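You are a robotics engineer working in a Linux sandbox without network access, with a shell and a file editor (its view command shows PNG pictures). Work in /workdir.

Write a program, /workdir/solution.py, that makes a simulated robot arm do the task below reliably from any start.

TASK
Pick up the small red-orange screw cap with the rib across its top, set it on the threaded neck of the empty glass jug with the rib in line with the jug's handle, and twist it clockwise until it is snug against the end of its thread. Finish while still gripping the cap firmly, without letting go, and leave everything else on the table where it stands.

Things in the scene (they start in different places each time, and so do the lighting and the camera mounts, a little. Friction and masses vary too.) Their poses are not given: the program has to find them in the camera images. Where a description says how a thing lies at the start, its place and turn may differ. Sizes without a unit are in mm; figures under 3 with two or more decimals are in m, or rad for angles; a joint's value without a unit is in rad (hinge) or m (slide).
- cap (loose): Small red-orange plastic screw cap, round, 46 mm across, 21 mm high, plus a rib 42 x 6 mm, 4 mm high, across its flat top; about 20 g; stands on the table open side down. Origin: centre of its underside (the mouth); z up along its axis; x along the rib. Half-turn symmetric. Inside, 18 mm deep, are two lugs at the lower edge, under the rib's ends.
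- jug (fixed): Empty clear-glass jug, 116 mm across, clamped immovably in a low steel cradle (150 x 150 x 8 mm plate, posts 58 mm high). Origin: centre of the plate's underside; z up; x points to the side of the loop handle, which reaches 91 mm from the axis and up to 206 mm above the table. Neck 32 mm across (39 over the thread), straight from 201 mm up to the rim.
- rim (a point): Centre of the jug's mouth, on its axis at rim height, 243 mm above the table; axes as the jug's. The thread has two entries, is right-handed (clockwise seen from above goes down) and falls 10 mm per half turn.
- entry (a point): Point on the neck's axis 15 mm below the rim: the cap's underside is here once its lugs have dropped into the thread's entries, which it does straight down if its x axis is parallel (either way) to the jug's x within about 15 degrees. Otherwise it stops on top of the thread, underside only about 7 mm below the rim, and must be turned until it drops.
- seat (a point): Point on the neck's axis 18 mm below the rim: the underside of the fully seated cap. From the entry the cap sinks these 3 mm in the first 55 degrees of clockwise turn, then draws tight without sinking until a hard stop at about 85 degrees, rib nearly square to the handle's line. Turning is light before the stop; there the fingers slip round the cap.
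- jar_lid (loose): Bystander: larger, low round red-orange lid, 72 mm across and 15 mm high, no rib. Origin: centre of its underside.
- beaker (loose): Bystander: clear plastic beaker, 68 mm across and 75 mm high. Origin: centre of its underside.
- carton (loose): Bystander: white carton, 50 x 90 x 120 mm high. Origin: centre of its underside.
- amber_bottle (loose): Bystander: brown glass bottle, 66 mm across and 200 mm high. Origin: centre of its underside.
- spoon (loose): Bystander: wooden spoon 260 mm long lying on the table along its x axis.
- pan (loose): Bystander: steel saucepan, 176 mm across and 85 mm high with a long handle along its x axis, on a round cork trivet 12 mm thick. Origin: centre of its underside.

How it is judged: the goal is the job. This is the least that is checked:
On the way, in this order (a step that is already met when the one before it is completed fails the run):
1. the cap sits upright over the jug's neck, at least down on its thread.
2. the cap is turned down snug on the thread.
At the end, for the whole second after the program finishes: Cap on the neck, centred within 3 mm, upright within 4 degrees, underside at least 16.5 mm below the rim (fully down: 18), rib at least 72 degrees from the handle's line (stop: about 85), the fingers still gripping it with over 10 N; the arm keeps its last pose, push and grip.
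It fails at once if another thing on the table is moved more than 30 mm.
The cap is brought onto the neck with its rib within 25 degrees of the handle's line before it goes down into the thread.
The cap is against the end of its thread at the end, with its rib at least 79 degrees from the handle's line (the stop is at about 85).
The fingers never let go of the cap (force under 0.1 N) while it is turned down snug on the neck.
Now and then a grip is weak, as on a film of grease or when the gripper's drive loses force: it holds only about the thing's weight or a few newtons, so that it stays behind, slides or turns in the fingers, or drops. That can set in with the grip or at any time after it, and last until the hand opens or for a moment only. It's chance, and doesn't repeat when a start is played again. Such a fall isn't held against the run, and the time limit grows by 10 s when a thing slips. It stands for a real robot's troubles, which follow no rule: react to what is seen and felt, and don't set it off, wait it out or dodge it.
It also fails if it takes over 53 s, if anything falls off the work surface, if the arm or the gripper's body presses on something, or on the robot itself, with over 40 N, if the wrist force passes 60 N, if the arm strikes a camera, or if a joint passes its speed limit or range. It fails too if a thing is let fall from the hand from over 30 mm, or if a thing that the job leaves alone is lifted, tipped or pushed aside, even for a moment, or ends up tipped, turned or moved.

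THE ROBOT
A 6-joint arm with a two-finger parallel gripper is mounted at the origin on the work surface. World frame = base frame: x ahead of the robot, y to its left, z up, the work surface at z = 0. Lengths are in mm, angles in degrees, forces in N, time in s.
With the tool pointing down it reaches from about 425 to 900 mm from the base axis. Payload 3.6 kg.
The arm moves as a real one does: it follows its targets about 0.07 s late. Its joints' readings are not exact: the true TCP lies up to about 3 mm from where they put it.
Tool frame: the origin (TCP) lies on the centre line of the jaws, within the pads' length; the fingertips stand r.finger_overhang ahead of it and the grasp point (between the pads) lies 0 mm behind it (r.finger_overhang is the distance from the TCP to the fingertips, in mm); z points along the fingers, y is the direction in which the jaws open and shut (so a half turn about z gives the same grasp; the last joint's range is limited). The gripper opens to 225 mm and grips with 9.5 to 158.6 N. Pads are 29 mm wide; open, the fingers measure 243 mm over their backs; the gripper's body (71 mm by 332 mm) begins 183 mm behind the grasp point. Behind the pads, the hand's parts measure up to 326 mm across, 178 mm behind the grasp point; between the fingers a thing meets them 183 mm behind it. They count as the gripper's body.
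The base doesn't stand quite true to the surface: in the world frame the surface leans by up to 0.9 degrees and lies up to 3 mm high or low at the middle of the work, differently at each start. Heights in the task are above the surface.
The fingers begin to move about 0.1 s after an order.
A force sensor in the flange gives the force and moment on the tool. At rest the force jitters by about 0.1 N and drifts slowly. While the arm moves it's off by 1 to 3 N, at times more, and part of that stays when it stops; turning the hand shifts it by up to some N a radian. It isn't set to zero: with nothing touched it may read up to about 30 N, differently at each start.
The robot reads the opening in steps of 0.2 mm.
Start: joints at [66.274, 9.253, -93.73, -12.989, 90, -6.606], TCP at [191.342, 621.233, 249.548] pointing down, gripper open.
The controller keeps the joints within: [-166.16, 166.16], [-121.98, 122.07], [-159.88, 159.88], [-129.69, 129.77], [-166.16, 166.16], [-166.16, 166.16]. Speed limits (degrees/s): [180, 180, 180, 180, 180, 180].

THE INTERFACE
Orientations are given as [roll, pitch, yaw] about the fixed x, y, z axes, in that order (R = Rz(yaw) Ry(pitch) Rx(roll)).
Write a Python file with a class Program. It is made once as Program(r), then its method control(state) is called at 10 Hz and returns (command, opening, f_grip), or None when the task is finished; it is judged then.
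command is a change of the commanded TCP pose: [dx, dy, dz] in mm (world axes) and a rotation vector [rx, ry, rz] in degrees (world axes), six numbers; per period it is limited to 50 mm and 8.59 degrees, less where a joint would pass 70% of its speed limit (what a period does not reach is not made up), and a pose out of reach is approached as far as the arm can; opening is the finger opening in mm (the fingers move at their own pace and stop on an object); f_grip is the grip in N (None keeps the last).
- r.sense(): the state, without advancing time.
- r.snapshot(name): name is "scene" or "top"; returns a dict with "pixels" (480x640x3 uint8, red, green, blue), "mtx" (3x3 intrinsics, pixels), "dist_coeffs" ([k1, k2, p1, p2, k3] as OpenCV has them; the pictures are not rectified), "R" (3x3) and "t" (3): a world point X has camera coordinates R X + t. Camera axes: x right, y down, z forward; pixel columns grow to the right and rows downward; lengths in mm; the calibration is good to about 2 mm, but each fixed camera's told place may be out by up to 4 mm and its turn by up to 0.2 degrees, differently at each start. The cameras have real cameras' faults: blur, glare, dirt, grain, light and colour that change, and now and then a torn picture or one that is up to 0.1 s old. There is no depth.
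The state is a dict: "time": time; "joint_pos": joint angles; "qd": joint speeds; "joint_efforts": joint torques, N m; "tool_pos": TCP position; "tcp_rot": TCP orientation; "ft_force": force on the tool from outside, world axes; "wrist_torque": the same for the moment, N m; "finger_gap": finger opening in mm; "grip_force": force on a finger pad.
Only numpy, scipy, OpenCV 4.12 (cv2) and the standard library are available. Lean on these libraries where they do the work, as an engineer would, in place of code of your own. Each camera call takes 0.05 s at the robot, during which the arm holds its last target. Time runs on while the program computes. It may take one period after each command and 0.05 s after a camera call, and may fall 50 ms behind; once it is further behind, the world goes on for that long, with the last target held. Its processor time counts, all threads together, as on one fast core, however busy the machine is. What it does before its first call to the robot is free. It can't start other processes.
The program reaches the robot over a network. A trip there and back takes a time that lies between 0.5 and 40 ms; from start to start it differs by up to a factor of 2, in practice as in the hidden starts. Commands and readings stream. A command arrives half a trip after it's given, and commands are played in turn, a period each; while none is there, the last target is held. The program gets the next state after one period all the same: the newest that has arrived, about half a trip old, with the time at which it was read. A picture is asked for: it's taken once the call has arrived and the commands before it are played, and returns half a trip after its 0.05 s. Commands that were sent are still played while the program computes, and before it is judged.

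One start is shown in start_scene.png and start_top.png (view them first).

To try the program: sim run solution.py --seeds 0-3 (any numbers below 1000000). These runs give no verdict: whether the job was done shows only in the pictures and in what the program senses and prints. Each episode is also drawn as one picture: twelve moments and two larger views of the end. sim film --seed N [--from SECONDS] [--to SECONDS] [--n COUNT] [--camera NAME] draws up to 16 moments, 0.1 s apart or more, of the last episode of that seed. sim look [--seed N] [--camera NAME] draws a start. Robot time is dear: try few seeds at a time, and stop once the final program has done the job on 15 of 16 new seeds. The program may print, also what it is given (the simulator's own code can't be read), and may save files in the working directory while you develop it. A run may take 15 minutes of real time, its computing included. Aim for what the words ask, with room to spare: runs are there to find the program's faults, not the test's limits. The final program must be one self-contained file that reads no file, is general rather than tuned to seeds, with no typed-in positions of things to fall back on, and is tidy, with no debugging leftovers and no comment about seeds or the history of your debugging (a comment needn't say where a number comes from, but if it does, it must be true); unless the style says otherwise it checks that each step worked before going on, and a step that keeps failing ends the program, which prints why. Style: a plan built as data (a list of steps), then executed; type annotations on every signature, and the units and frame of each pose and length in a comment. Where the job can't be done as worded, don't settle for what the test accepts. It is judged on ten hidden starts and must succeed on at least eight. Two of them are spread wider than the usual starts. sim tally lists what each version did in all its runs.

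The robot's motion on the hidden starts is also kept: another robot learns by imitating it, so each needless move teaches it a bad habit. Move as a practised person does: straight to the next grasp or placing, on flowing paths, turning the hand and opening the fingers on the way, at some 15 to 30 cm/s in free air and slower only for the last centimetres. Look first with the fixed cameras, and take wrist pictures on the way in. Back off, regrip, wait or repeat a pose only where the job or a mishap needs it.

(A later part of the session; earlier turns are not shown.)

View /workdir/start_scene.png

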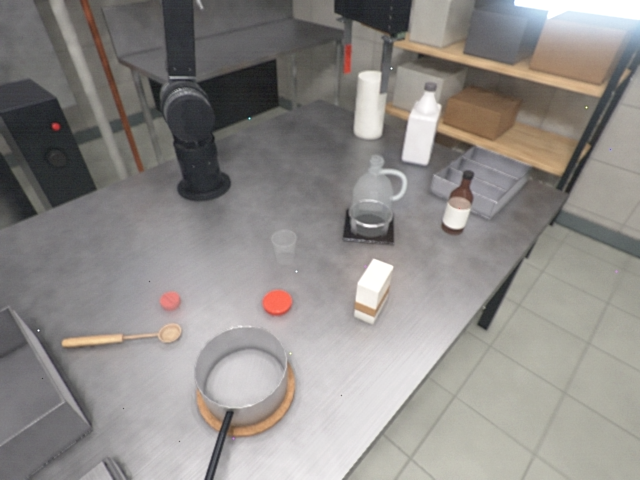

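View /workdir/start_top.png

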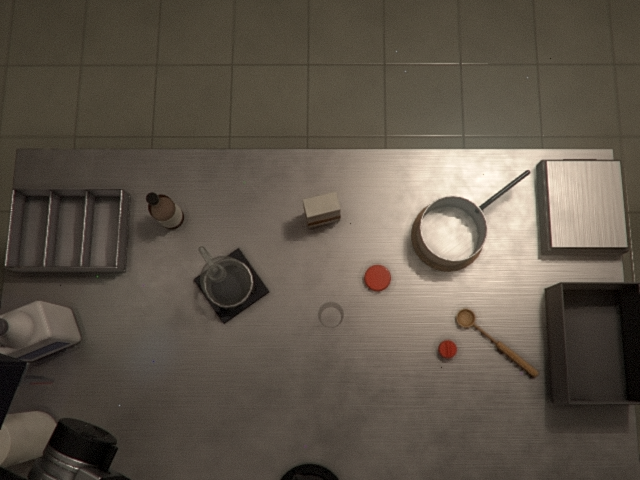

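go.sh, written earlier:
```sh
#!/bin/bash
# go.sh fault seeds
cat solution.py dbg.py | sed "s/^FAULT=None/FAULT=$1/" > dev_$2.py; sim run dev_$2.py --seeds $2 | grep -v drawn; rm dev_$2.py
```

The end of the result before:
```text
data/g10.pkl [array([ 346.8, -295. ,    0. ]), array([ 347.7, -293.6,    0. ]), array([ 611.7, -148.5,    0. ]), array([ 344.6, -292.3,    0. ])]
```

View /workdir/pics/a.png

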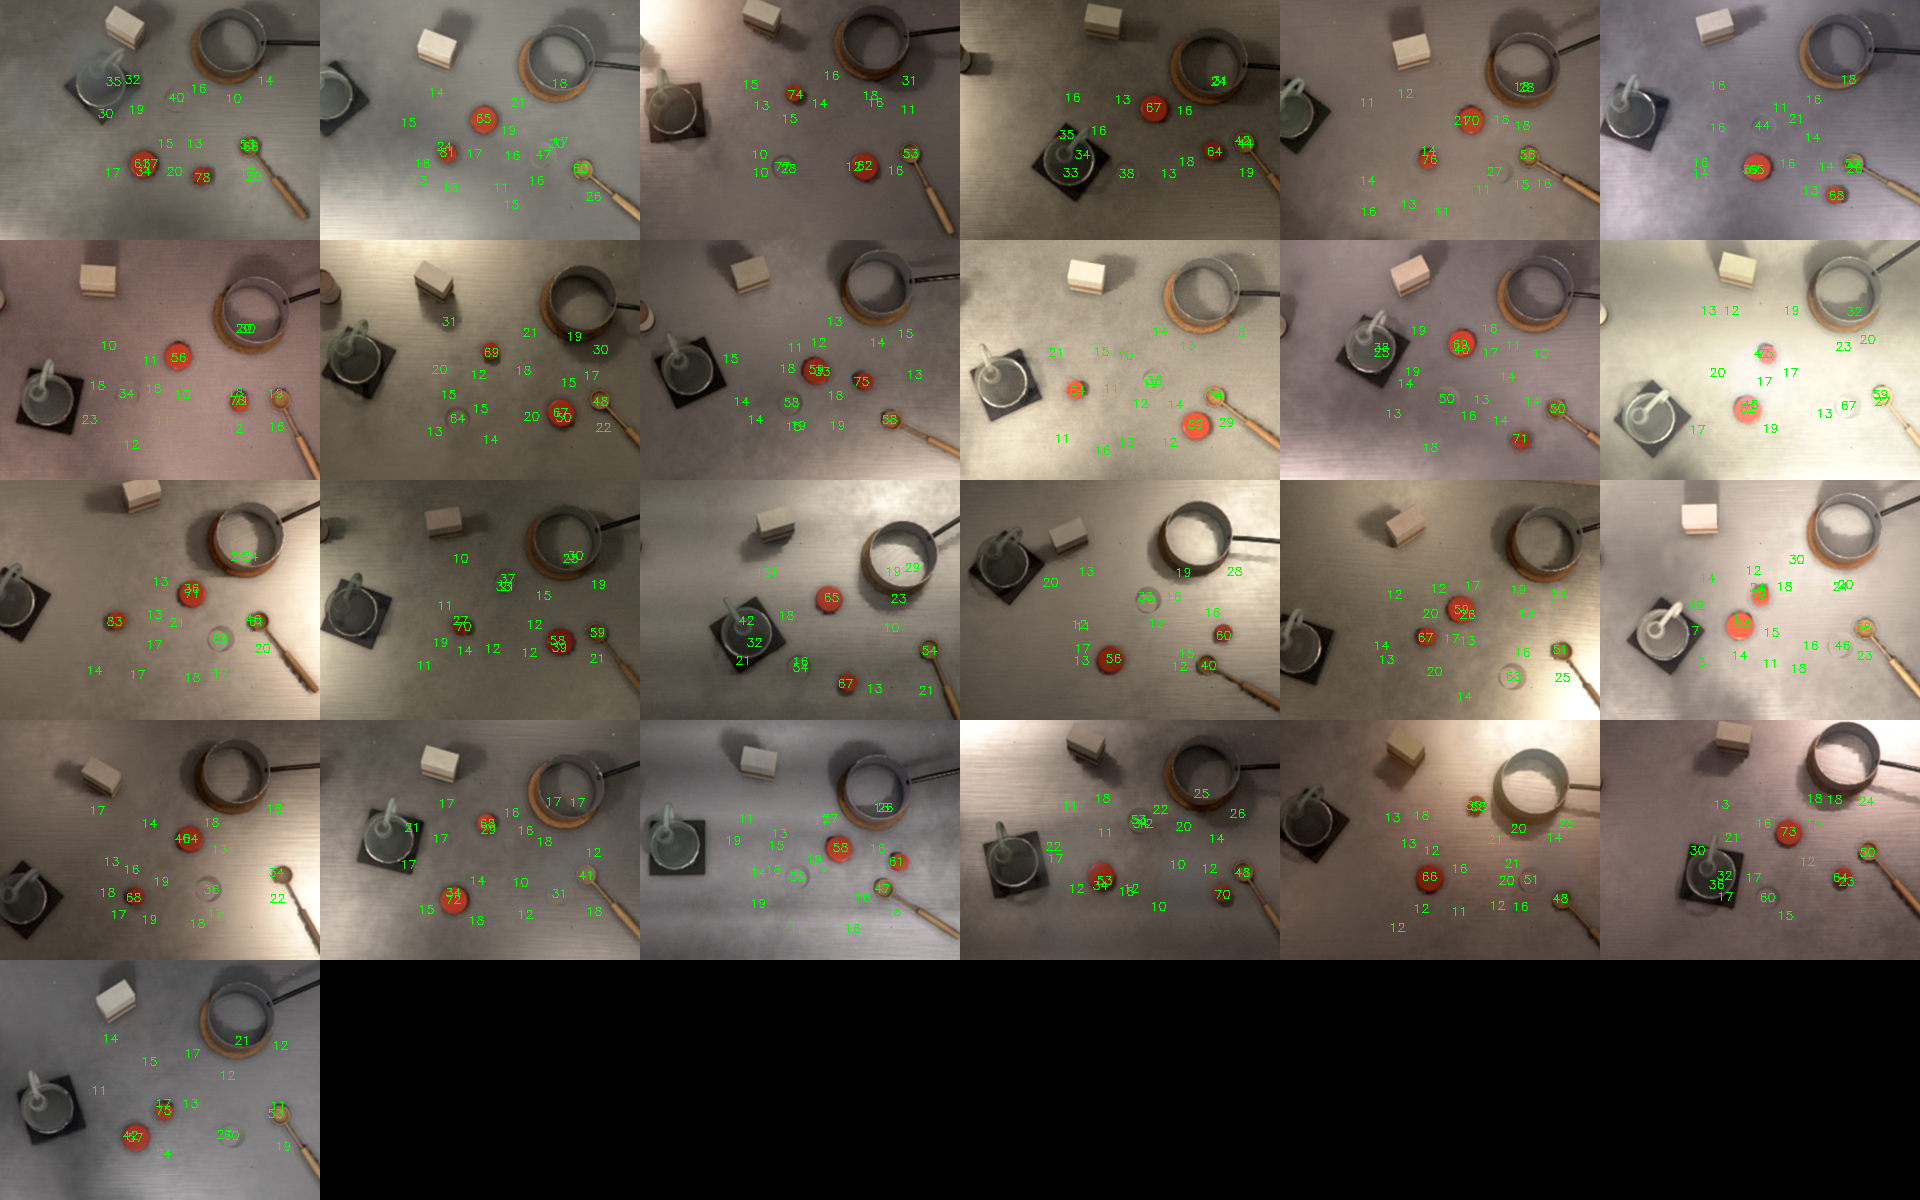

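```bash
cd /workdir && cat -n solution.py | sed -n 1,520p
```

```bash
cd /workdir && cat -n solution.py | sed -n '521,1100p'
```

```bash
cd /workdir && cat dbg.py go.sh ed.py a2.py; ls; ls data | head -100
```

```text
     1	"""Screw the ribbed cap onto the glass jug.
     2	
     3	Both fixed cameras find the cap and the jug's cradle. The hand picks the cap up, carries it over
     4	the neck, has it checked by the scene camera, lowers it by feel and twists it to the thread's stop.
     5	
     6	Units: mm, N, N mm, s and rad, unless a comment says otherwise.
     7	Frame: the world (robot base) frame, z up, unless a comment says otherwise.
     8	Pixels are (column, row). A yaw is a turn about world z, anticlockwise seen from above.
     9	"""
    10	from __future__ import annotations
    11	
    12	from collections import Counter, deque
    13	from dataclasses import dataclass
    14	from itertools import product
    15	from typing import Any, Callable, Generator
    16	
    17	import cv2
    18	import numpy as np
    19	from scipy import ndimage, optimize, signal
    20	from scipy.spatial.transform import Rotation
    21	
    22	Array = np.ndarray
    23	State = dict[str, Any]
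    24	Command = tuple[list[float], float, float]  # pose change (mm, degrees), opening (mm), grip (N)
    25	Motion = Generator[Command, None, None]
    26	Hand = tuple[Array, float]  # TCP (mm, world) and yaw of a hand that points down
    27	
    28	# The things, mm, each in its own frame (z up from its underside).
    29	CAP_RADIUS, CAP_HEIGHT, RIB_HEIGHT = 23.0, 21.0, 4.0
    30	LID_RADIUS, LID_HEIGHT = 36.0, 15.0
    31	BEAKER_RADIUS, BEAKER_HEIGHT = 34.0, 75.0
    32	PLATE_HALF, PLATE_HEIGHT = 75.0, 8.0
    33	HOOP_RADIUS, HOOP_HEIGHT = 61.5, 56.0  # the cradle's steel hoop, measured in pictures
    34	HANDLE_XZ = np.array([(28, 198), (42, 200), (58, 197), (72, 188), (81, 173), (85, 155),
    35	                      (83, 135), (76, 120)], float)  # centre line, measured in pictures
    36	HANDLE_TUBE_RADIUS = 6.5
    37	RIM_HEIGHT = 243.0
    38	NECK_RINGS = ((19.0, 227.0), (20.0, 195.0))  # radius, height: thread and collar, as in pictures
    39	
    40	# The thread: depths of the cap's underside below the rim (mm), clockwise turns from the entry.
    41	THREAD_TOP_DEPTH, ENTRY_DEPTH, SEAT_DEPTH = 7.0, 15.0, 18.0
    42	ENTERED_DEPTH = (THREAD_TOP_DEPTH + ENTRY_DEPTH) / 2
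    43	SINKING_TURN, STOP_TURN = np.radians(55), np.radians(85)
    44	
    45	# The robot. Lengths in mm.
    46	# Boxes as (x, y, z) ranges in the hand frame: the tool frame with z turned up.
    47	FINGER = ((-14.0, 14.0), (24.0, 33.0), (-11.0, 178.0))  # as pictures show it, shut on the cap
    48	BODY = ((-35.5, 35.5), (-166.0, 166.0), (178.0, 300.0))
    49	PAD_TOP = 94.0  # the red pads end this far above the TCP, measured in pictures
    50	SENSOR_LEVER = 365.0  # force sensor to the held cap
    51	# The next three are fitted to the arm's readings, with the hand pointing down.
    52	SIDE_OFFSET = 75.0  # the TCP lies this far to the left of the arm's plane
    53	SHOULDER_HEIGHT = 280.0  # of joint 2's axis
    54	WRIST_OUT, WRIST_DOWN = 241.0, 377.0  # the TCP from joint 4's axis; joint 5's is as high
    55	MIN_REACH, MAX_REACH = 400.0, 900.0  # from the base axis
    56	WRIST_RANGE = np.radians(162)
    57	PERIOD = 0.1  # s
    58	UP = np.array([0.0, 0.0, 1.0])
    59	
    60	# How the job is done. Lengths in mm; heights are the TCP's, along world z.
    61	SPEED, ACCELERATION, TURN_RATE = 280.0, 600.0, np.radians(60)  # mm/s, mm/s^2, rad/s
    62	OPENING = 72.0
    63	TIP_CLEARANCE = 6.0  # fingertips above the cap's underside
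    64	UPRIGHT_RUN = 125.0  # the hand comes down to, and leaves, the cap vertically over this height
    65	JUG_CLEARANCE = 40.0  # fingertips above the rim when passing the jug
    66	HOVER = 14.0  # the cap's underside above the rim for the last look
    67	GRIP, LIGHT_GRIP, FULL_GRIP, WEAK_GRIP = 60.0, 16.0, 110.0, 11.0  # N
    68	CARRYING_GRIP = 2.5  # N, the least that still holds the cap's weight safely
    69	PRESS = 9.0  # N, on the cap while it is lowered
    70	NUDGE = 12.0  # N, sideways on a cap that has to be slid into place
    71	YIELD = 0.045  # mm that the hand gives way in a period per N
    72	STOP_FELT, STOP_HELD = 300.0, 400.0  # N mm of torque gained over the last degrees of a turn
    73	MAX_TILT = np.radians(1.0)  # that giving way may put on the hand
    74	MAX_TRIES = 3
    75	
    76	# What counts as seen.
    77	MIN_CRADLE_CONTRAST, MIN_RED_CONTRAST, MIN_NECK_CONTRAST, MIN_RIB_SCORE = 1.5, 1.5, 0.45, 0.45
    78	MIN_BEAKER_SCORE = 0.1
    79	DBG=[]
    80	MAX_MISFIT = 40.0
    81	
    82	
    83	class Failure(Exception):
    84	    """A step did not work. The message says why; `remedy` names a list of steps to go on with."""
    85	
    86	    def __init__(self, why: str, remedy: str | None = None) -> None:
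    87	        super().__init__(why)
    88	        self.remedy = remedy
    89	
    90	
    91	# ---------------------------------------------------------------- geometry
    92	
    93	def rot_z(yaw: float) -> Array:
    94	    """3x3 matrix of a yaw."""
    95	    return Rotation.from_euler("z", yaw).as_matrix()
    96	
    97	
    98	def pointing_down(yaw: float) -> Rotation:
    99	    """The tool's orientation in the world when it points down at this yaw."""
   100	    return Rotation.from_euler("xyz", [np.pi, 0, yaw])
   101	
   102	
   103	def wrap(angle: float, period: float) -> float:
   104	    """The angle brought into -period/2 .. period/2."""
   105	    return float((angle + period / 2) % period - period / 2)
   106	
   107	
   108	def at_height(point: Array, z: float) -> Array:
   109	    """The point (mm, world) moved to height z (mm)."""
   110	    return np.array([point[0], point[1], z])
   111	
   112	
   113	def circle(radius: float, z: float, count: int) -> Array:
   114	    """Points (mm) of a level circle about the z axis, anticlockwise."""
   115	    a = np.linspace(0, 2 * np.pi, count, endpoint=False)
   116	    return np.stack([radius * np.cos(a), radius * np.sin(a), np.full(count, z)], -1)
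   117	
   118	
   119	# ---------------------------------------------------------------- seeing
   120	
   121	def sample(image: Array, pixels: Array) -> Array:
   122	    """Image values at fractional pixels (... x 2)."""
   123	    flat = pixels.reshape(-1, pixels.shape[-2], 2).astype(np.float32)
   124	    values = cv2.remap(image, flat, None, cv2.INTER_LINEAR, borderMode=cv2.BORDER_REPLICATE)
   125	    return values.reshape(pixels.shape[:-1] + image.shape[2:])
   126	
   127	
   128	def best_shift(score: Callable[[Array], Array], reach: float) -> tuple[Array, float]:
   129	    """The picture shift (px, up to about `reach`) with the highest score, and that score."""
   130	    shift = np.zeros(2)
   131	    for half, step in ((reach, 1.0), (1.0, 0.25), (0.25, 0.0625)):
   132	        ticks = np.arange(-half, half + step / 2, step)
   133	        shifts = shift + np.stack(np.meshgrid(ticks, ticks), -1).reshape(-1, 2)
   134	        scores = score(shifts[:, None, :])
   135	        shift = shifts[np.argmax(scores)]
   136	    return shift, float(scores.max())
   137	
   138	
   139	class View:
   140	    """A camera's picture with its calibration: one shot, or the median of three."""
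   141	
   142	    def __init__(self, shots: list[dict[str, Any]]) -> None:
   143	        self.mtx, self.dist, self.rot, self.trans = (
   144	            np.array(shots[0][key], float) for key in ("mtx", "dist_coeffs", "R", "t"))
   145	        self.eye = -self.rot.T @ self.trans  # mm, world
   146	        pixels = shots[0]["pixels"]
   147	        if len(shots) == 3:
   148	            a, b, c = (shot["pixels"] for shot in shots)
   149	            pixels = np.clip(c, np.minimum(a, b), np.maximum(a, b))
   150	        self.rgb = cv2.GaussianBlur(pixels.astype(np.float32), (0, 0), 0.6)
   151	        red, green, blue = cv2.split(self.rgb)
   152	        self.grey = cv2.log((red + green + blue) / 3 + 10)
   153	        self.redness = (red - green - np.abs(green - blue)) / (red + 20)
   154	
   155	    def project(self, points: Array) -> Array:
   156	        """Pixels of points (... x 3, mm, world). OpenCV's lens model, without its Jacobians."""
   157	        cam = points @ self.rot.T + self.trans
   158	        x, y = cam[..., 0] / cam[..., 2], cam[..., 1] / cam[..., 2]
   159	        k1, k2, p1, p2, k3 = self.dist
   160	        r2 = x * x + y * y
   161	        radial = 1 + r2 * (k1 + r2 * (k2 + r2 * k3))
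   162	        u = x * radial + 2 * p1 * x * y + p2 * (r2 + 2 * x * x)
   163	        v = y * radial + 2 * p2 * x * y + p1 * (r2 + 2 * y * y)
   164	        return np.stack([u, v], -1) * np.diag(self.mtx)[:2] + self.mtx[:2, 2]
   165	
   166	    def lift(self, pixel: Array, z: float) -> Array:
   167	        """The point (mm, world) at height z (mm) that a pixel shows."""
   168	        xy = cv2.undistortPoints(np.reshape(pixel, (1, 1, 2)).astype(float), self.mtx, self.dist)
   169	        ray = self.rot.T @ np.append(xy, 1.0)
   170	        return self.eye + ray * (z - self.eye[2]) / ray[2]
   171	
   172	    def scale(self, point: Array) -> float:
   173	        """Pixels per mm at a point (mm, world)."""
   174	        return float(self.mtx[0, 0] / (self.rot @ point + self.trans)[2])
   175	
   176	    def outline(self, points: Array, tangents: Array) -> tuple[Array, Array]:
   177	        """Pixels and picture normals (outward if it runs anticlockwise) of a curve (mm, world)."""
   178	        pixels = self.project(points)
   179	        along = self.project(points + 0.01 * tangents) - pixels
   180	        along /= np.linalg.norm(along, axis=-1, keepdims=True)
   181	        return pixels, along[..., ::-1] * (-1, 1)
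   182	
   183	    def hidden(self, points: Array, corners: Array) -> Array:
   184	        """Which points line up with a convex thing that has these corners (all mm, world)."""
   185	        hull = cv2.convexHull(self.project(corners).astype(np.float32))
   186	        return np.array([cv2.pointPolygonTest(hull, tuple(pixel), True) > -0.7
   187	                         for pixel in self.project(points)])
   188	
   189	
   190	def hand_boxes(view: View, hand: Hand) -> list[Array]:
   191	    """Corners (mm, world) of the finger nearer the camera, the other finger and the body."""
   192	    tcp, yaw = hand
   193	    if rot_z(yaw)[:, 1] @ (view.eye - tcp) < 0:
   194	        yaw += np.pi
   195	    return [tcp + np.array(list(product(*box))) @ rot_z(turn).T
   196	            for box, turn in ((FINGER, yaw), (FINGER, yaw + np.pi), (BODY, yaw))]
   197	
   198	
   199	def find_disc(view: View, radius: float, height: float) -> Array | None:
   200	    """Rough place (mm, world) of a red disc of this size (mm) on the table, if one is seen."""
   201	    shape = np.vstack([circle(radius, 0, 16), circle(radius, height, 16)])
   202	    best, best_score = None, 0.0
   203	    for level in (0.08, 0.15, 0.3):
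   204	        mask = cv2.medianBlur((view.redness > level).astype(np.uint8), 3)
   205	        inside = cv2.distanceTransform(mask, cv2.DIST_L2, cv2.DIST_MASK_PRECISE)  # px
   206	        peaks = (inside >= np.maximum(cv2.dilate(inside, np.ones((9, 9))), 4)) & (inside < 25)
   207	        for centre in cv2.connectedComponentsWithStats(peaks.astype(np.uint8))[3][1:]:
   208	            place = at_height(view.lift(centre, height / 2), 0)
   209	            if place[0] < 0 or np.hypot(*place[:2]) > MAX_REACH:
   210	                continue
   211	            outline = cv2.convexHull(view.project(place + shape).astype(np.float32))[:, 0]
   212	            core, halo = (centre + scale * (outline - centre) for scale in (0.7, 1.3))
   213	            if sample(mask, core).mean() > 0.85 and sample(mask, halo).mean() < 0.25:
   214	                inner, outer = (np.median(sample(view.redness, ring)) for ring in (core, halo))
   215	                score = inner - outer if inner > 2 * outer + 0.08 else 0
   216	                if score > best_score:
   217	                    best, best_score = place, score
   218	    return best
   219	
   220	
   221	def red_edge(view: View, pixels: Array, normals: Array) -> Array:
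   222	    """The mean strength of an outline that is red on the inside; pixels are ... x points x 2."""
   223	    step = sample(view.rgb, pixels - 0.8 * normals) - sample(view.rgb, pixels + 0.8 * normals)
   224	    redder = np.maximum(step[..., 0] - step[..., 1:].mean(-1), 0)
   225	    return np.sqrt(redder + 0.25 * np.abs(step[..., 1]) + 4).mean(-1) - 2
   226	
   227	
   228	def fit_disc(view: View, base: Array, radius: float, height: float, reach: float,
   229	             hand: Hand | None = None) -> Array | None:
   230	    """Pixel of an upright red disc's underside centre, if it is within `reach` px of `base`
   231	    (mm, world). Radius and height are in mm; `hand` is a hand that holds it."""
   232	    upper, lower = circle(radius, height, 48), circle(radius, 0, 48)
   233	    near = lower @ (view.eye - base) > radius ** 2
   234	    edge = np.where(near[:, None], lower, upper)
   235	    for finger in hand_boxes(view, hand)[:2] if hand is not None else ():
   236	        edge = edge[~view.hidden(base + edge, finger)]
   237	    pixels, normals = view.outline(base + edge, np.cross(UP, edge))
   238	    shift, contrast = best_shift(lambda shifts: red_edge(view, pixels + shifts, normals), reach)
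   239	    return view.project(base) + shift if contrast > MIN_RED_CONTRAST else None
   240	
   241	
   242	def fit_hand(view: View, hand: Hand) -> tuple[Array, Array] | None:
   243	    """Pixel of the TCP of a hand shut on the cap, if it shows, and a matrix that turns an error of
   244	    that pixel into spreads. The fingers' edges fix it sideways, the far pad's top end lengthways."""
   245	    tcp = hand[0]
   246	    near, far, body = hand_boxes(view, hand)
   247	    sideways = np.cross(UP, view.eye - tcp)
   248	    points = []
   249	    for finger, screens in ((near, [body]), (far, [body, near])):
   250	        for extreme in (np.argmin, np.argmax):
   251	            corner = at_height(finger[extreme(finger @ sideways)], tcp[2])
   252	            line = corner + np.linspace(30, PAD_TOP, 10)[:, None] * UP
   253	            points += list(line[~np.any([view.hidden(line, box) for box in screens], axis=0)])
   254	    if len(points) < 15:
   255	        return None
   256	    pixels, normals = view.outline(np.array(points), UP)
   257	    across, along = normals[0], normals[0][::-1] * (1, -1)
   258	    ticks = np.arange(-4, 4.01, 0.1)[:, None, None]
   259	    moved = pixels + ticks * across
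   260	    step = sample(view.rgb, moved + 0.8 * normals) - sample(view.rgb, moved - 0.8 * normals)
   261	    scores = np.sqrt(np.linalg.norm(step, axis=-1) + 4).mean(-1)
   262	    if scores.max() < 1.15 * np.median(scores):
   263	        return None
   264	    shift, weights = ticks[np.argmax(scores), 0] * across, np.array([across / 0.3, along * 0])
   265	
   266	    ends = sorted((at_height(far[i], tcp[2] + PAD_TOP) for i in (0, 4)), key=sideways.dot)
   267	    top = np.linspace(ends[1], ends[0], 12)[2:-2]
< truncated lines 268-285 >
..., mode="nearest")
   286	    striped = np.mean(patch.mean(2) ** 2, axis=1)
   287	    return striped / (np.mean(patch ** 2, axis=(1, 2)).max() + 1e-6)
   288	
   289	
   290	def find_rib(sightings: list[tuple[View, Array]]) -> float | None:
   291	    """The rib's yaw (modulo pi), if it shows, from pairs of view and cap underside (mm, world)."""
   292	    yaws = np.radians(np.arange(-90, 90, 1.5))
   293	    scores = np.mean([rib_scores(view, base, yaws) for view, base in sightings], axis=0)
   294	    scores = ndimage.gaussian_filter1d(scores, 2, mode="wrap")
   295	    return float(yaws[np.argmax(scores)]) if scores.max() > MIN_RIB_SCORE else None
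   296	
   297	
   298	def cradle_score(view: View, base: Array, yaw: float) -> Callable[[Array], Array]:
   299	    """How well the cradle's plate and hoop, standing at `base` (mm, world) and `yaw`, match the
   300	    picture, as a function of a picture shift (px)."""
   301	    run = np.concatenate([np.linspace(-72, -30, 8), np.linspace(30, 72, 8)])
   302	    points, tangents = [], []
   303	    for side in range(4):
   304	        out, along, _ = rot_z(yaw + side * np.pi / 2).T
   305	        z = 0.0 if (view.eye - base) @ out > PLATE_HALF else PLATE_HEIGHT
   306	        points.append(base + PLATE_HALF * out + run[:, None] * along + z * UP)
   307	        tangents.append(np.tile(along, (len(run), 1)))
   308	    edge, edge_normal = view.outline(np.vstack(points), np.vstack(tangents))
   309	    ring = circle(HOOP_RADIUS, HOOP_HEIGHT, 48)
   310	    hoop, hoop_normal = view.outline(base + ring, np.cross(UP, ring))
   311	
   312	    def score(shifts: Array) -> Array:
   313	        step = (sample(view.grey, edge + shifts + 0.8 * edge_normal)
   314	                - sample(view.grey, edge + shifts - 0.8 * edge_normal))
   315	        middle = sample(view.grey, hoop + shifts)
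   316	        ridge = np.minimum(middle - sample(view.grey, hoop + shifts + 2 * hoop_normal),
   317	                           middle - sample(view.grey, hoop + shifts - 2 * hoop_normal))
   318	        return np.arcsinh(10 * step).mean(-1) + 0.5 * np.arcsinh(10 * ridge).mean(-1)
   319	
   320	    return score
   321	
   322	
   323	def hoop_candidates(top: View, count: int) -> list[Array]:
   324	    """Table places (mm, world) under the brightest thin circles of the hoop's size."""
   325	    cell = 2.5  # mm
   326	    xs, ys = np.arange(150, MAX_REACH, cell), np.arange(-650, 650, cell)
   327	    x, y = np.meshgrid(xs, ys, indexing="ij")
   328	    plan = sample(top.grey, top.project(np.stack([x, y, np.full_like(x, HOOP_HEIGHT)], -1)))
   329	    ridges = cv2.morphologyEx(plan, cv2.MORPH_TOPHAT, np.ones((5, 5)))
   330	    ticks = np.arange(-32, 33) * cell
   331	    off_ring = np.hypot(*np.meshgrid(ticks, ticks)) - HOOP_RADIUS
   332	    narrow, wide = (np.exp(-0.5 * (off_ring / width) ** 2) for width in (2.0, 6.0))
   333	    match = cv2.filter2D(np.minimum(ridges, 0.2), -1, narrow / narrow.sum() - wide / wide.sum())
   334	    places = []
   335	    for _ in range(count):
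   336	        i, j = np.unravel_index(np.argmax(match), match.shape)
   337	        places.append(np.array([xs[i], ys[j], 0.0]))
   338	        match[max(i - 8, 0):i + 9, max(j - 8, 0):j + 9] = -1
   339	    return places
   340	
   341	
   342	def handle_contrast(view: View, base: Array, yaw: float) -> float:
   343	    """How plainly (0..1) a handle shows at this yaw of a jug standing at `base` (mm, world)."""
   344	    knots = np.insert(HANDLE_XZ, 1, 0, axis=1) @ rot_z(yaw).T
   345	    line = ndimage.zoom(knots, (4, 1), order=1)
   346	    pixels, normals = view.outline(base + line, np.gradient(line, axis=0))
   347	    beside = normals * (HANDLE_TUBE_RADIUS * view.scale(base + line[0]) + 1.5)
   348	    shifted = pixels + np.linspace(-1, 1, 3)[:, None, None] * normals
   349	    middle = sample(view.grey, shifted)
   350	    left, right = (middle - sample(view.grey, shifted + sign * beside) for sign in (1, -1))
   351	    brighter, darker = (np.tanh(8 * np.maximum(np.minimum(sign * left, sign * right), 0))
   352	                        for sign in (1, -1))
   353	    return float(max(brighter.mean(-1).max(), darker.mean(-1).max()))
   354	
   355	
   356	def find_jug(top: View, scene: View) -> tuple[list[Array], float]:
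   357	    """The pixel of the jug's origin in the two views, and the handle's yaw."""
   358	    def match(pose: tuple[Array, float]) -> float:
   359	        return float(cradle_score(top, *pose)(np.zeros((1, 1, 2)))[0])
   360	
   361	    base, yaw = max(((place, yaw) for place in hoop_candidates(top, 4)
   362	                     for yaw in np.radians(np.arange(0, 90, 4))), key=match)
   363	    base = top.lift(top.project(base) + best_shift(cradle_score(top, base, yaw), 2)[0], 0)
   364	    base, yaw = max(((base, yaw + turn) for turn in np.radians(np.arange(-3, 3.1, 0.5))), key=match)
   365	    fits = [best_shift(cradle_score(view, base, yaw), reach)
   366	            for view, reach in ((top, 1), (scene, 8))]
   367	    if sum(contrast for _, contrast in fits) < MIN_CRADLE_CONTRAST:
   368	        raise Failure("the jug's cradle is not seen", "look again")
   369	    pixels = [view.project(base) + shift for view, (shift, _) in zip((top, scene), fits)]
   370	    yaw = max(yaw + np.arange(4) * np.pi / 2, key=lambda side: sum(
   371	        handle_contrast(view, view.lift(pixel, 0), side)
   372	        for view, pixel in zip((top, scene), pixels)))
   373	    return pixels, wrap(yaw, 2 * np.pi)
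   374	
   375	
   376	def fit_neck(top: View, rim: Array, jug_yaw: float) -> Array | None:
   377	    """Pixel of the rim's centre, expected at `rim` (mm, world), from the bright rings of the neck.
   378	    Parts of them that lie against the handle, the hoop or each other are left out."""
   379	    thread, collar = (circle(radius, z - RIM_HEIGHT, 48) for radius, z in NECK_RINGS)
   380	    edge = np.vstack([thread, collar[collar[:, :2] @ (top.eye - rim)[:2] > 0]])
   381	    edge = edge[edge @ rot_z(jug_yaw)[:, 0] < 16]
   382	    pixels, normals = top.outline(rim + edge, np.cross(UP, edge))
   383	    hoop = top.project(rim + circle(HOOP_RADIUS, HOOP_HEIGHT - RIM_HEIGHT, 200))
   384	    clear = np.linalg.norm(pixels[:, None] - hoop, axis=-1).min(axis=1) > 2.5
   385	    pixels, normals = pixels[clear], normals[clear]
   386	    shift, contrast = best_shift(lambda shifts: np.tanh(15 * (
   387	        sample(top.grey, pixels + shifts - 0.7 * normals)
   388	        - sample(top.grey, pixels + shifts + 0.7 * normals))).mean(-1), 2)
   389	    seen = contrast > MIN_NECK_CONTRAST and np.linalg.norm(shift) < 2.5
   390	    return top.project(rim) + shift if seen else None
   391	
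   392	
   393	def find_beaker(top: View, near: Array, reach: float) -> Array | None:
   394	    """Place (mm, world) of the clear beaker, if its faint rim is seen within `reach` mm of `near`
   395	    (mm, world): a ring on which the picture's gradient points along the radius."""
   396	    cell = 2.5  # mm
   397	    ticks = np.arange(-reach - 40, reach + 40, cell)
   398	    x, y = np.meshgrid(ticks, ticks, indexing="ij")
   399	    points = at_height(near, BEAKER_HEIGHT) + np.stack([x, y, 0 * x], -1)
   400	    along_x, along_y = np.gradient(sample(top.grey, top.project(points)))
   401	    slope = along_x + 1j * along_y
   402	    direction = slope ** 2 / (np.abs(slope) ** 2 + np.median(np.abs(slope)) ** 2)
   403	    offset = (np.arange(-16, 17)[:, None] + 1j * np.arange(-16, 17)) * cell
   404	    ring = np.abs(np.abs(offset) - BEAKER_RADIUS + 2) < 5
   405	    kernel = ring * np.exp(2j * np.angle(offset)) / ring.sum()
   406	    match = signal.correlate(direction, kernel, mode="valid").real
   407	    i, j = np.unravel_index(np.argmax(match), match.shape)
   408	    DBG.append(match.max())
   409	    return at_height(points[i + 16, j + 16], 0) if match[i, j] > MIN_BEAKER_SCORE else None
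   410	
   411	
   412	class Survey:
   413	    """Joint least-squares estimate of where the things stand and of how the cameras, the table
   414	    and the arm's readings are off, from everything seen so far."""
   415	
   416	    MIDDLE = np.array([550.0, 0.0])  # mm, world: the middle of the arm's work area
   417	
   418	    def __init__(self, views: dict[str, View]) -> None:
   419	        self.views = views
   420	        self.values: dict[str, Array] = {}
   421	        self.spreads: dict[str, Array] = {}
   422	        self.facts: dict[str, Callable[[], Array]] = {}
   423	        for camera in views:
   424	            self.unknown(camera, [1.7] * 3 + [2.2] * 3)  # turn (mrad), shift (mm), camera frame
   425	        self.unknown("table", [1.8, 7.0, 7.0])  # height in the middle (mm), x and y slopes (mm/m)
   426	        self.unknown("arm", [1.3] * 3)  # true TCP less its reading (mm, world), at the jug
   427	        self.unknown("arm at cap", [0.9] * 3)  # how that differs where the cap is picked up
   428	
   429	    def unknown(self, name: str, spreads: list[float]) -> None:
   430	        """Add an unknown that is zero give or take its spreads."""
   431	        self.values[name], self.spreads[name] = np.zeros(len(spreads)), np.array(spreads)
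   432	
   433	    def on_table(self, name: str, height: float = 0.0) -> Array:
   434	        """The point (mm, world) this high (mm) on a thing's axis."""
   435	        level, slope = self.values["table"][0], self.values["table"][1:] / 1000
   436	        xy = self.values[name]
   437	        return np.append(xy, level + slope @ (xy - self.MIDDLE)) + height * np.append(-slope, 1)
   438	
   439	    def apparent(self, camera: str, point: Array) -> Array:
   440	        """Where a camera's told calibration puts a point (mm, world)."""
   441	        view, error = self.views[camera], self.values[camera]
   442	        turn = cv2.Rodrigues(error[:3] / 1000)[0]
   443	        return (turn @ (view.rot @ point + view.trans) + error[3:] - view.trans) @ view.rot
   444	
   445	    def saw(self, name: str, camera: str, point: Callable[[], Array], pixel: Array,
   446	            weights: Array) -> None:
   447	        """Note that a camera showed a point (mm, world) at a pixel; the matrix `weights` (1/px)
   448	        turns an error of that pixel into spreads."""
   449	        view = self.views[camera]
   450	        self.facts[f"{name} in {camera}"] = lambda: weights @ (
   451	            view.project(self.apparent(camera, point())) - pixel)
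   452	
   453	    def saw_on_table(self, name: str, camera: str, pixel: Array) -> None:
   454	        """Note the pixel of the origin of a thing that stands on the table."""
   455	        self.unknown(name, [1e4, 1e4])  # x, y (mm, world)
   456	        self.values[name] = self.views[camera].lift(pixel, 0)[:2]
   457	        self.saw(name, camera, lambda: self.on_table(name), pixel, np.eye(2) / 0.25)
   458	
   459	    def solve(self) -> float:
   460	        """Bring the estimate up to date; returns the sum of its squared misfits, in spreads."""
   461	        spreads = np.concatenate(list(self.spreads.values()))
   462	        cuts = np.cumsum([len(spread) for spread in self.spreads.values()])[:-1]
   463	
   464	        def residuals(x: Array) -> Array:
   465	            self.values = dict(zip(self.spreads, np.split(x, cuts)))
   466	            return np.concatenate([x / spreads] + [fact() for fact in self.facts.values()])
   467	
   468	        start = np.concatenate(list(self.values.values()))
   469	        fit = optimize.least_squares(residuals, start, x_scale=1.0, ftol=1e-2)
   470	        residuals(fit.x)
   471	        return 2 * fit.cost
   472	
   473	    def reconcile(self) -> None:
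   474	        """Solve; if the sightings disagree, drop the scene camera's one that fits worst."""
   475	        if self.solve() > MAX_MISFIT:
   476	            facts, misfits = self.facts, {}
   477	            for suspect in (name for name in facts if name.endswith("in scene")):
   478	                self.facts = {name: fact for name, fact in facts.items() if name != suspect}
   479	                misfits[suspect] = self.solve()
   480	            del facts[min(misfits, key=misfits.get)]
   481	            self.facts = facts
   482	            self.solve()
   483	
   484	
   485	# ---------------------------------------------------------------- planning
   486	
   487	def along_arc(start: Array, end: Array, share: float | Array) -> Array:
   488	    """Points (mm, world) a share of the way from start to end, swinging about the base."""
   489	    a, b = (np.array([np.hypot(p[0], p[1]), np.arctan2(p[1], p[0]), p[2]]) for p in (start, end))
   490	    radius, angle, z = (a + np.multiply.outer(share, b - a)).T
   491	    return np.stack([radius * np.cos(angle), radius * np.sin(angle), z], -1)
   492	
   493	
   494	def flowing_path(waypoints: list[Array], yaws: tuple[float, float],
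   495	                 steady: tuple[float, float], end_speed: float) -> list[Hand]:
   496	    """The hand's pose for each period of one move through rounded waypoints (mm, world).
   497	    It doesn't turn over the first and last `steady` mm; the last 20 mm go at `end_speed` mm/s."""
   498	    def resampled(line: Array) -> tuple[Array, Array]:
   499	        run = np.append(0, np.cumsum(np.linalg.norm(np.diff(line, axis=0), axis=1) + 1e-6))
   500	        even = np.linspace(0, run[-1], max(int(run[-1] / 2), 12))
   501	        return np.stack([np.interp(even, run, axis) for axis in line.T], -1), even
   502	
   503	    line, _ = resampled(np.vstack([along_arc(a, b, np.linspace(0, 1, 30))
   504	                                   for a, b in zip(waypoints, waypoints[1:])]))
   505	    padded = np.pad(line, ((80, 80), (0, 0)), mode="reflect", reflect_type="odd")
   506	    line, run = resampled(ndimage.gaussian_filter1d(padded, 18, axis=0)[80:-80])
   507	    length, step = run[-1], run[1]
   508	    first, last = (min(margin, length / 3) for margin in steady)
   509	    share = np.clip((run - first) / (length - first - last), 0, 1)
   510	    yaw = yaws[0] + (yaws[1] - yaws[0]) * share * share * (3 - 2 * share)
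   511	    bend = np.linalg.norm(np.gradient(np.gradient(line, step, axis=0), step, axis=0), axis=1)
   512	    speed = np.minimum.reduce([np.where(run > length - 20, end_speed, SPEED),
   513	                               np.sqrt(1.5 * ACCELERATION / (bend + 1e-9)),
   514	                               TURN_RATE / (np.abs(np.gradient(yaw, step)) + 1e-9)])
   515	    speed[[0, -1]] = 0
   516	    speed = np.sqrt((speed ** 2 + 2 * ACCELERATION * np.abs(run[:, None] - run)).min(axis=1))
   517	    clock = np.append(0, np.cumsum(2 * step / (speed[1:] + speed[:-1])))
   518	    ticks = np.linspace(0, clock[-1], int(np.ceil(clock[-1] / PERIOD)) + 1)[1:]
   519	    places = np.stack([np.interp(ticks, clock, axis) for axis in line.T], -1)
   520	    return list(zip(places, np.interp(ticks, clock, yaw)))
```

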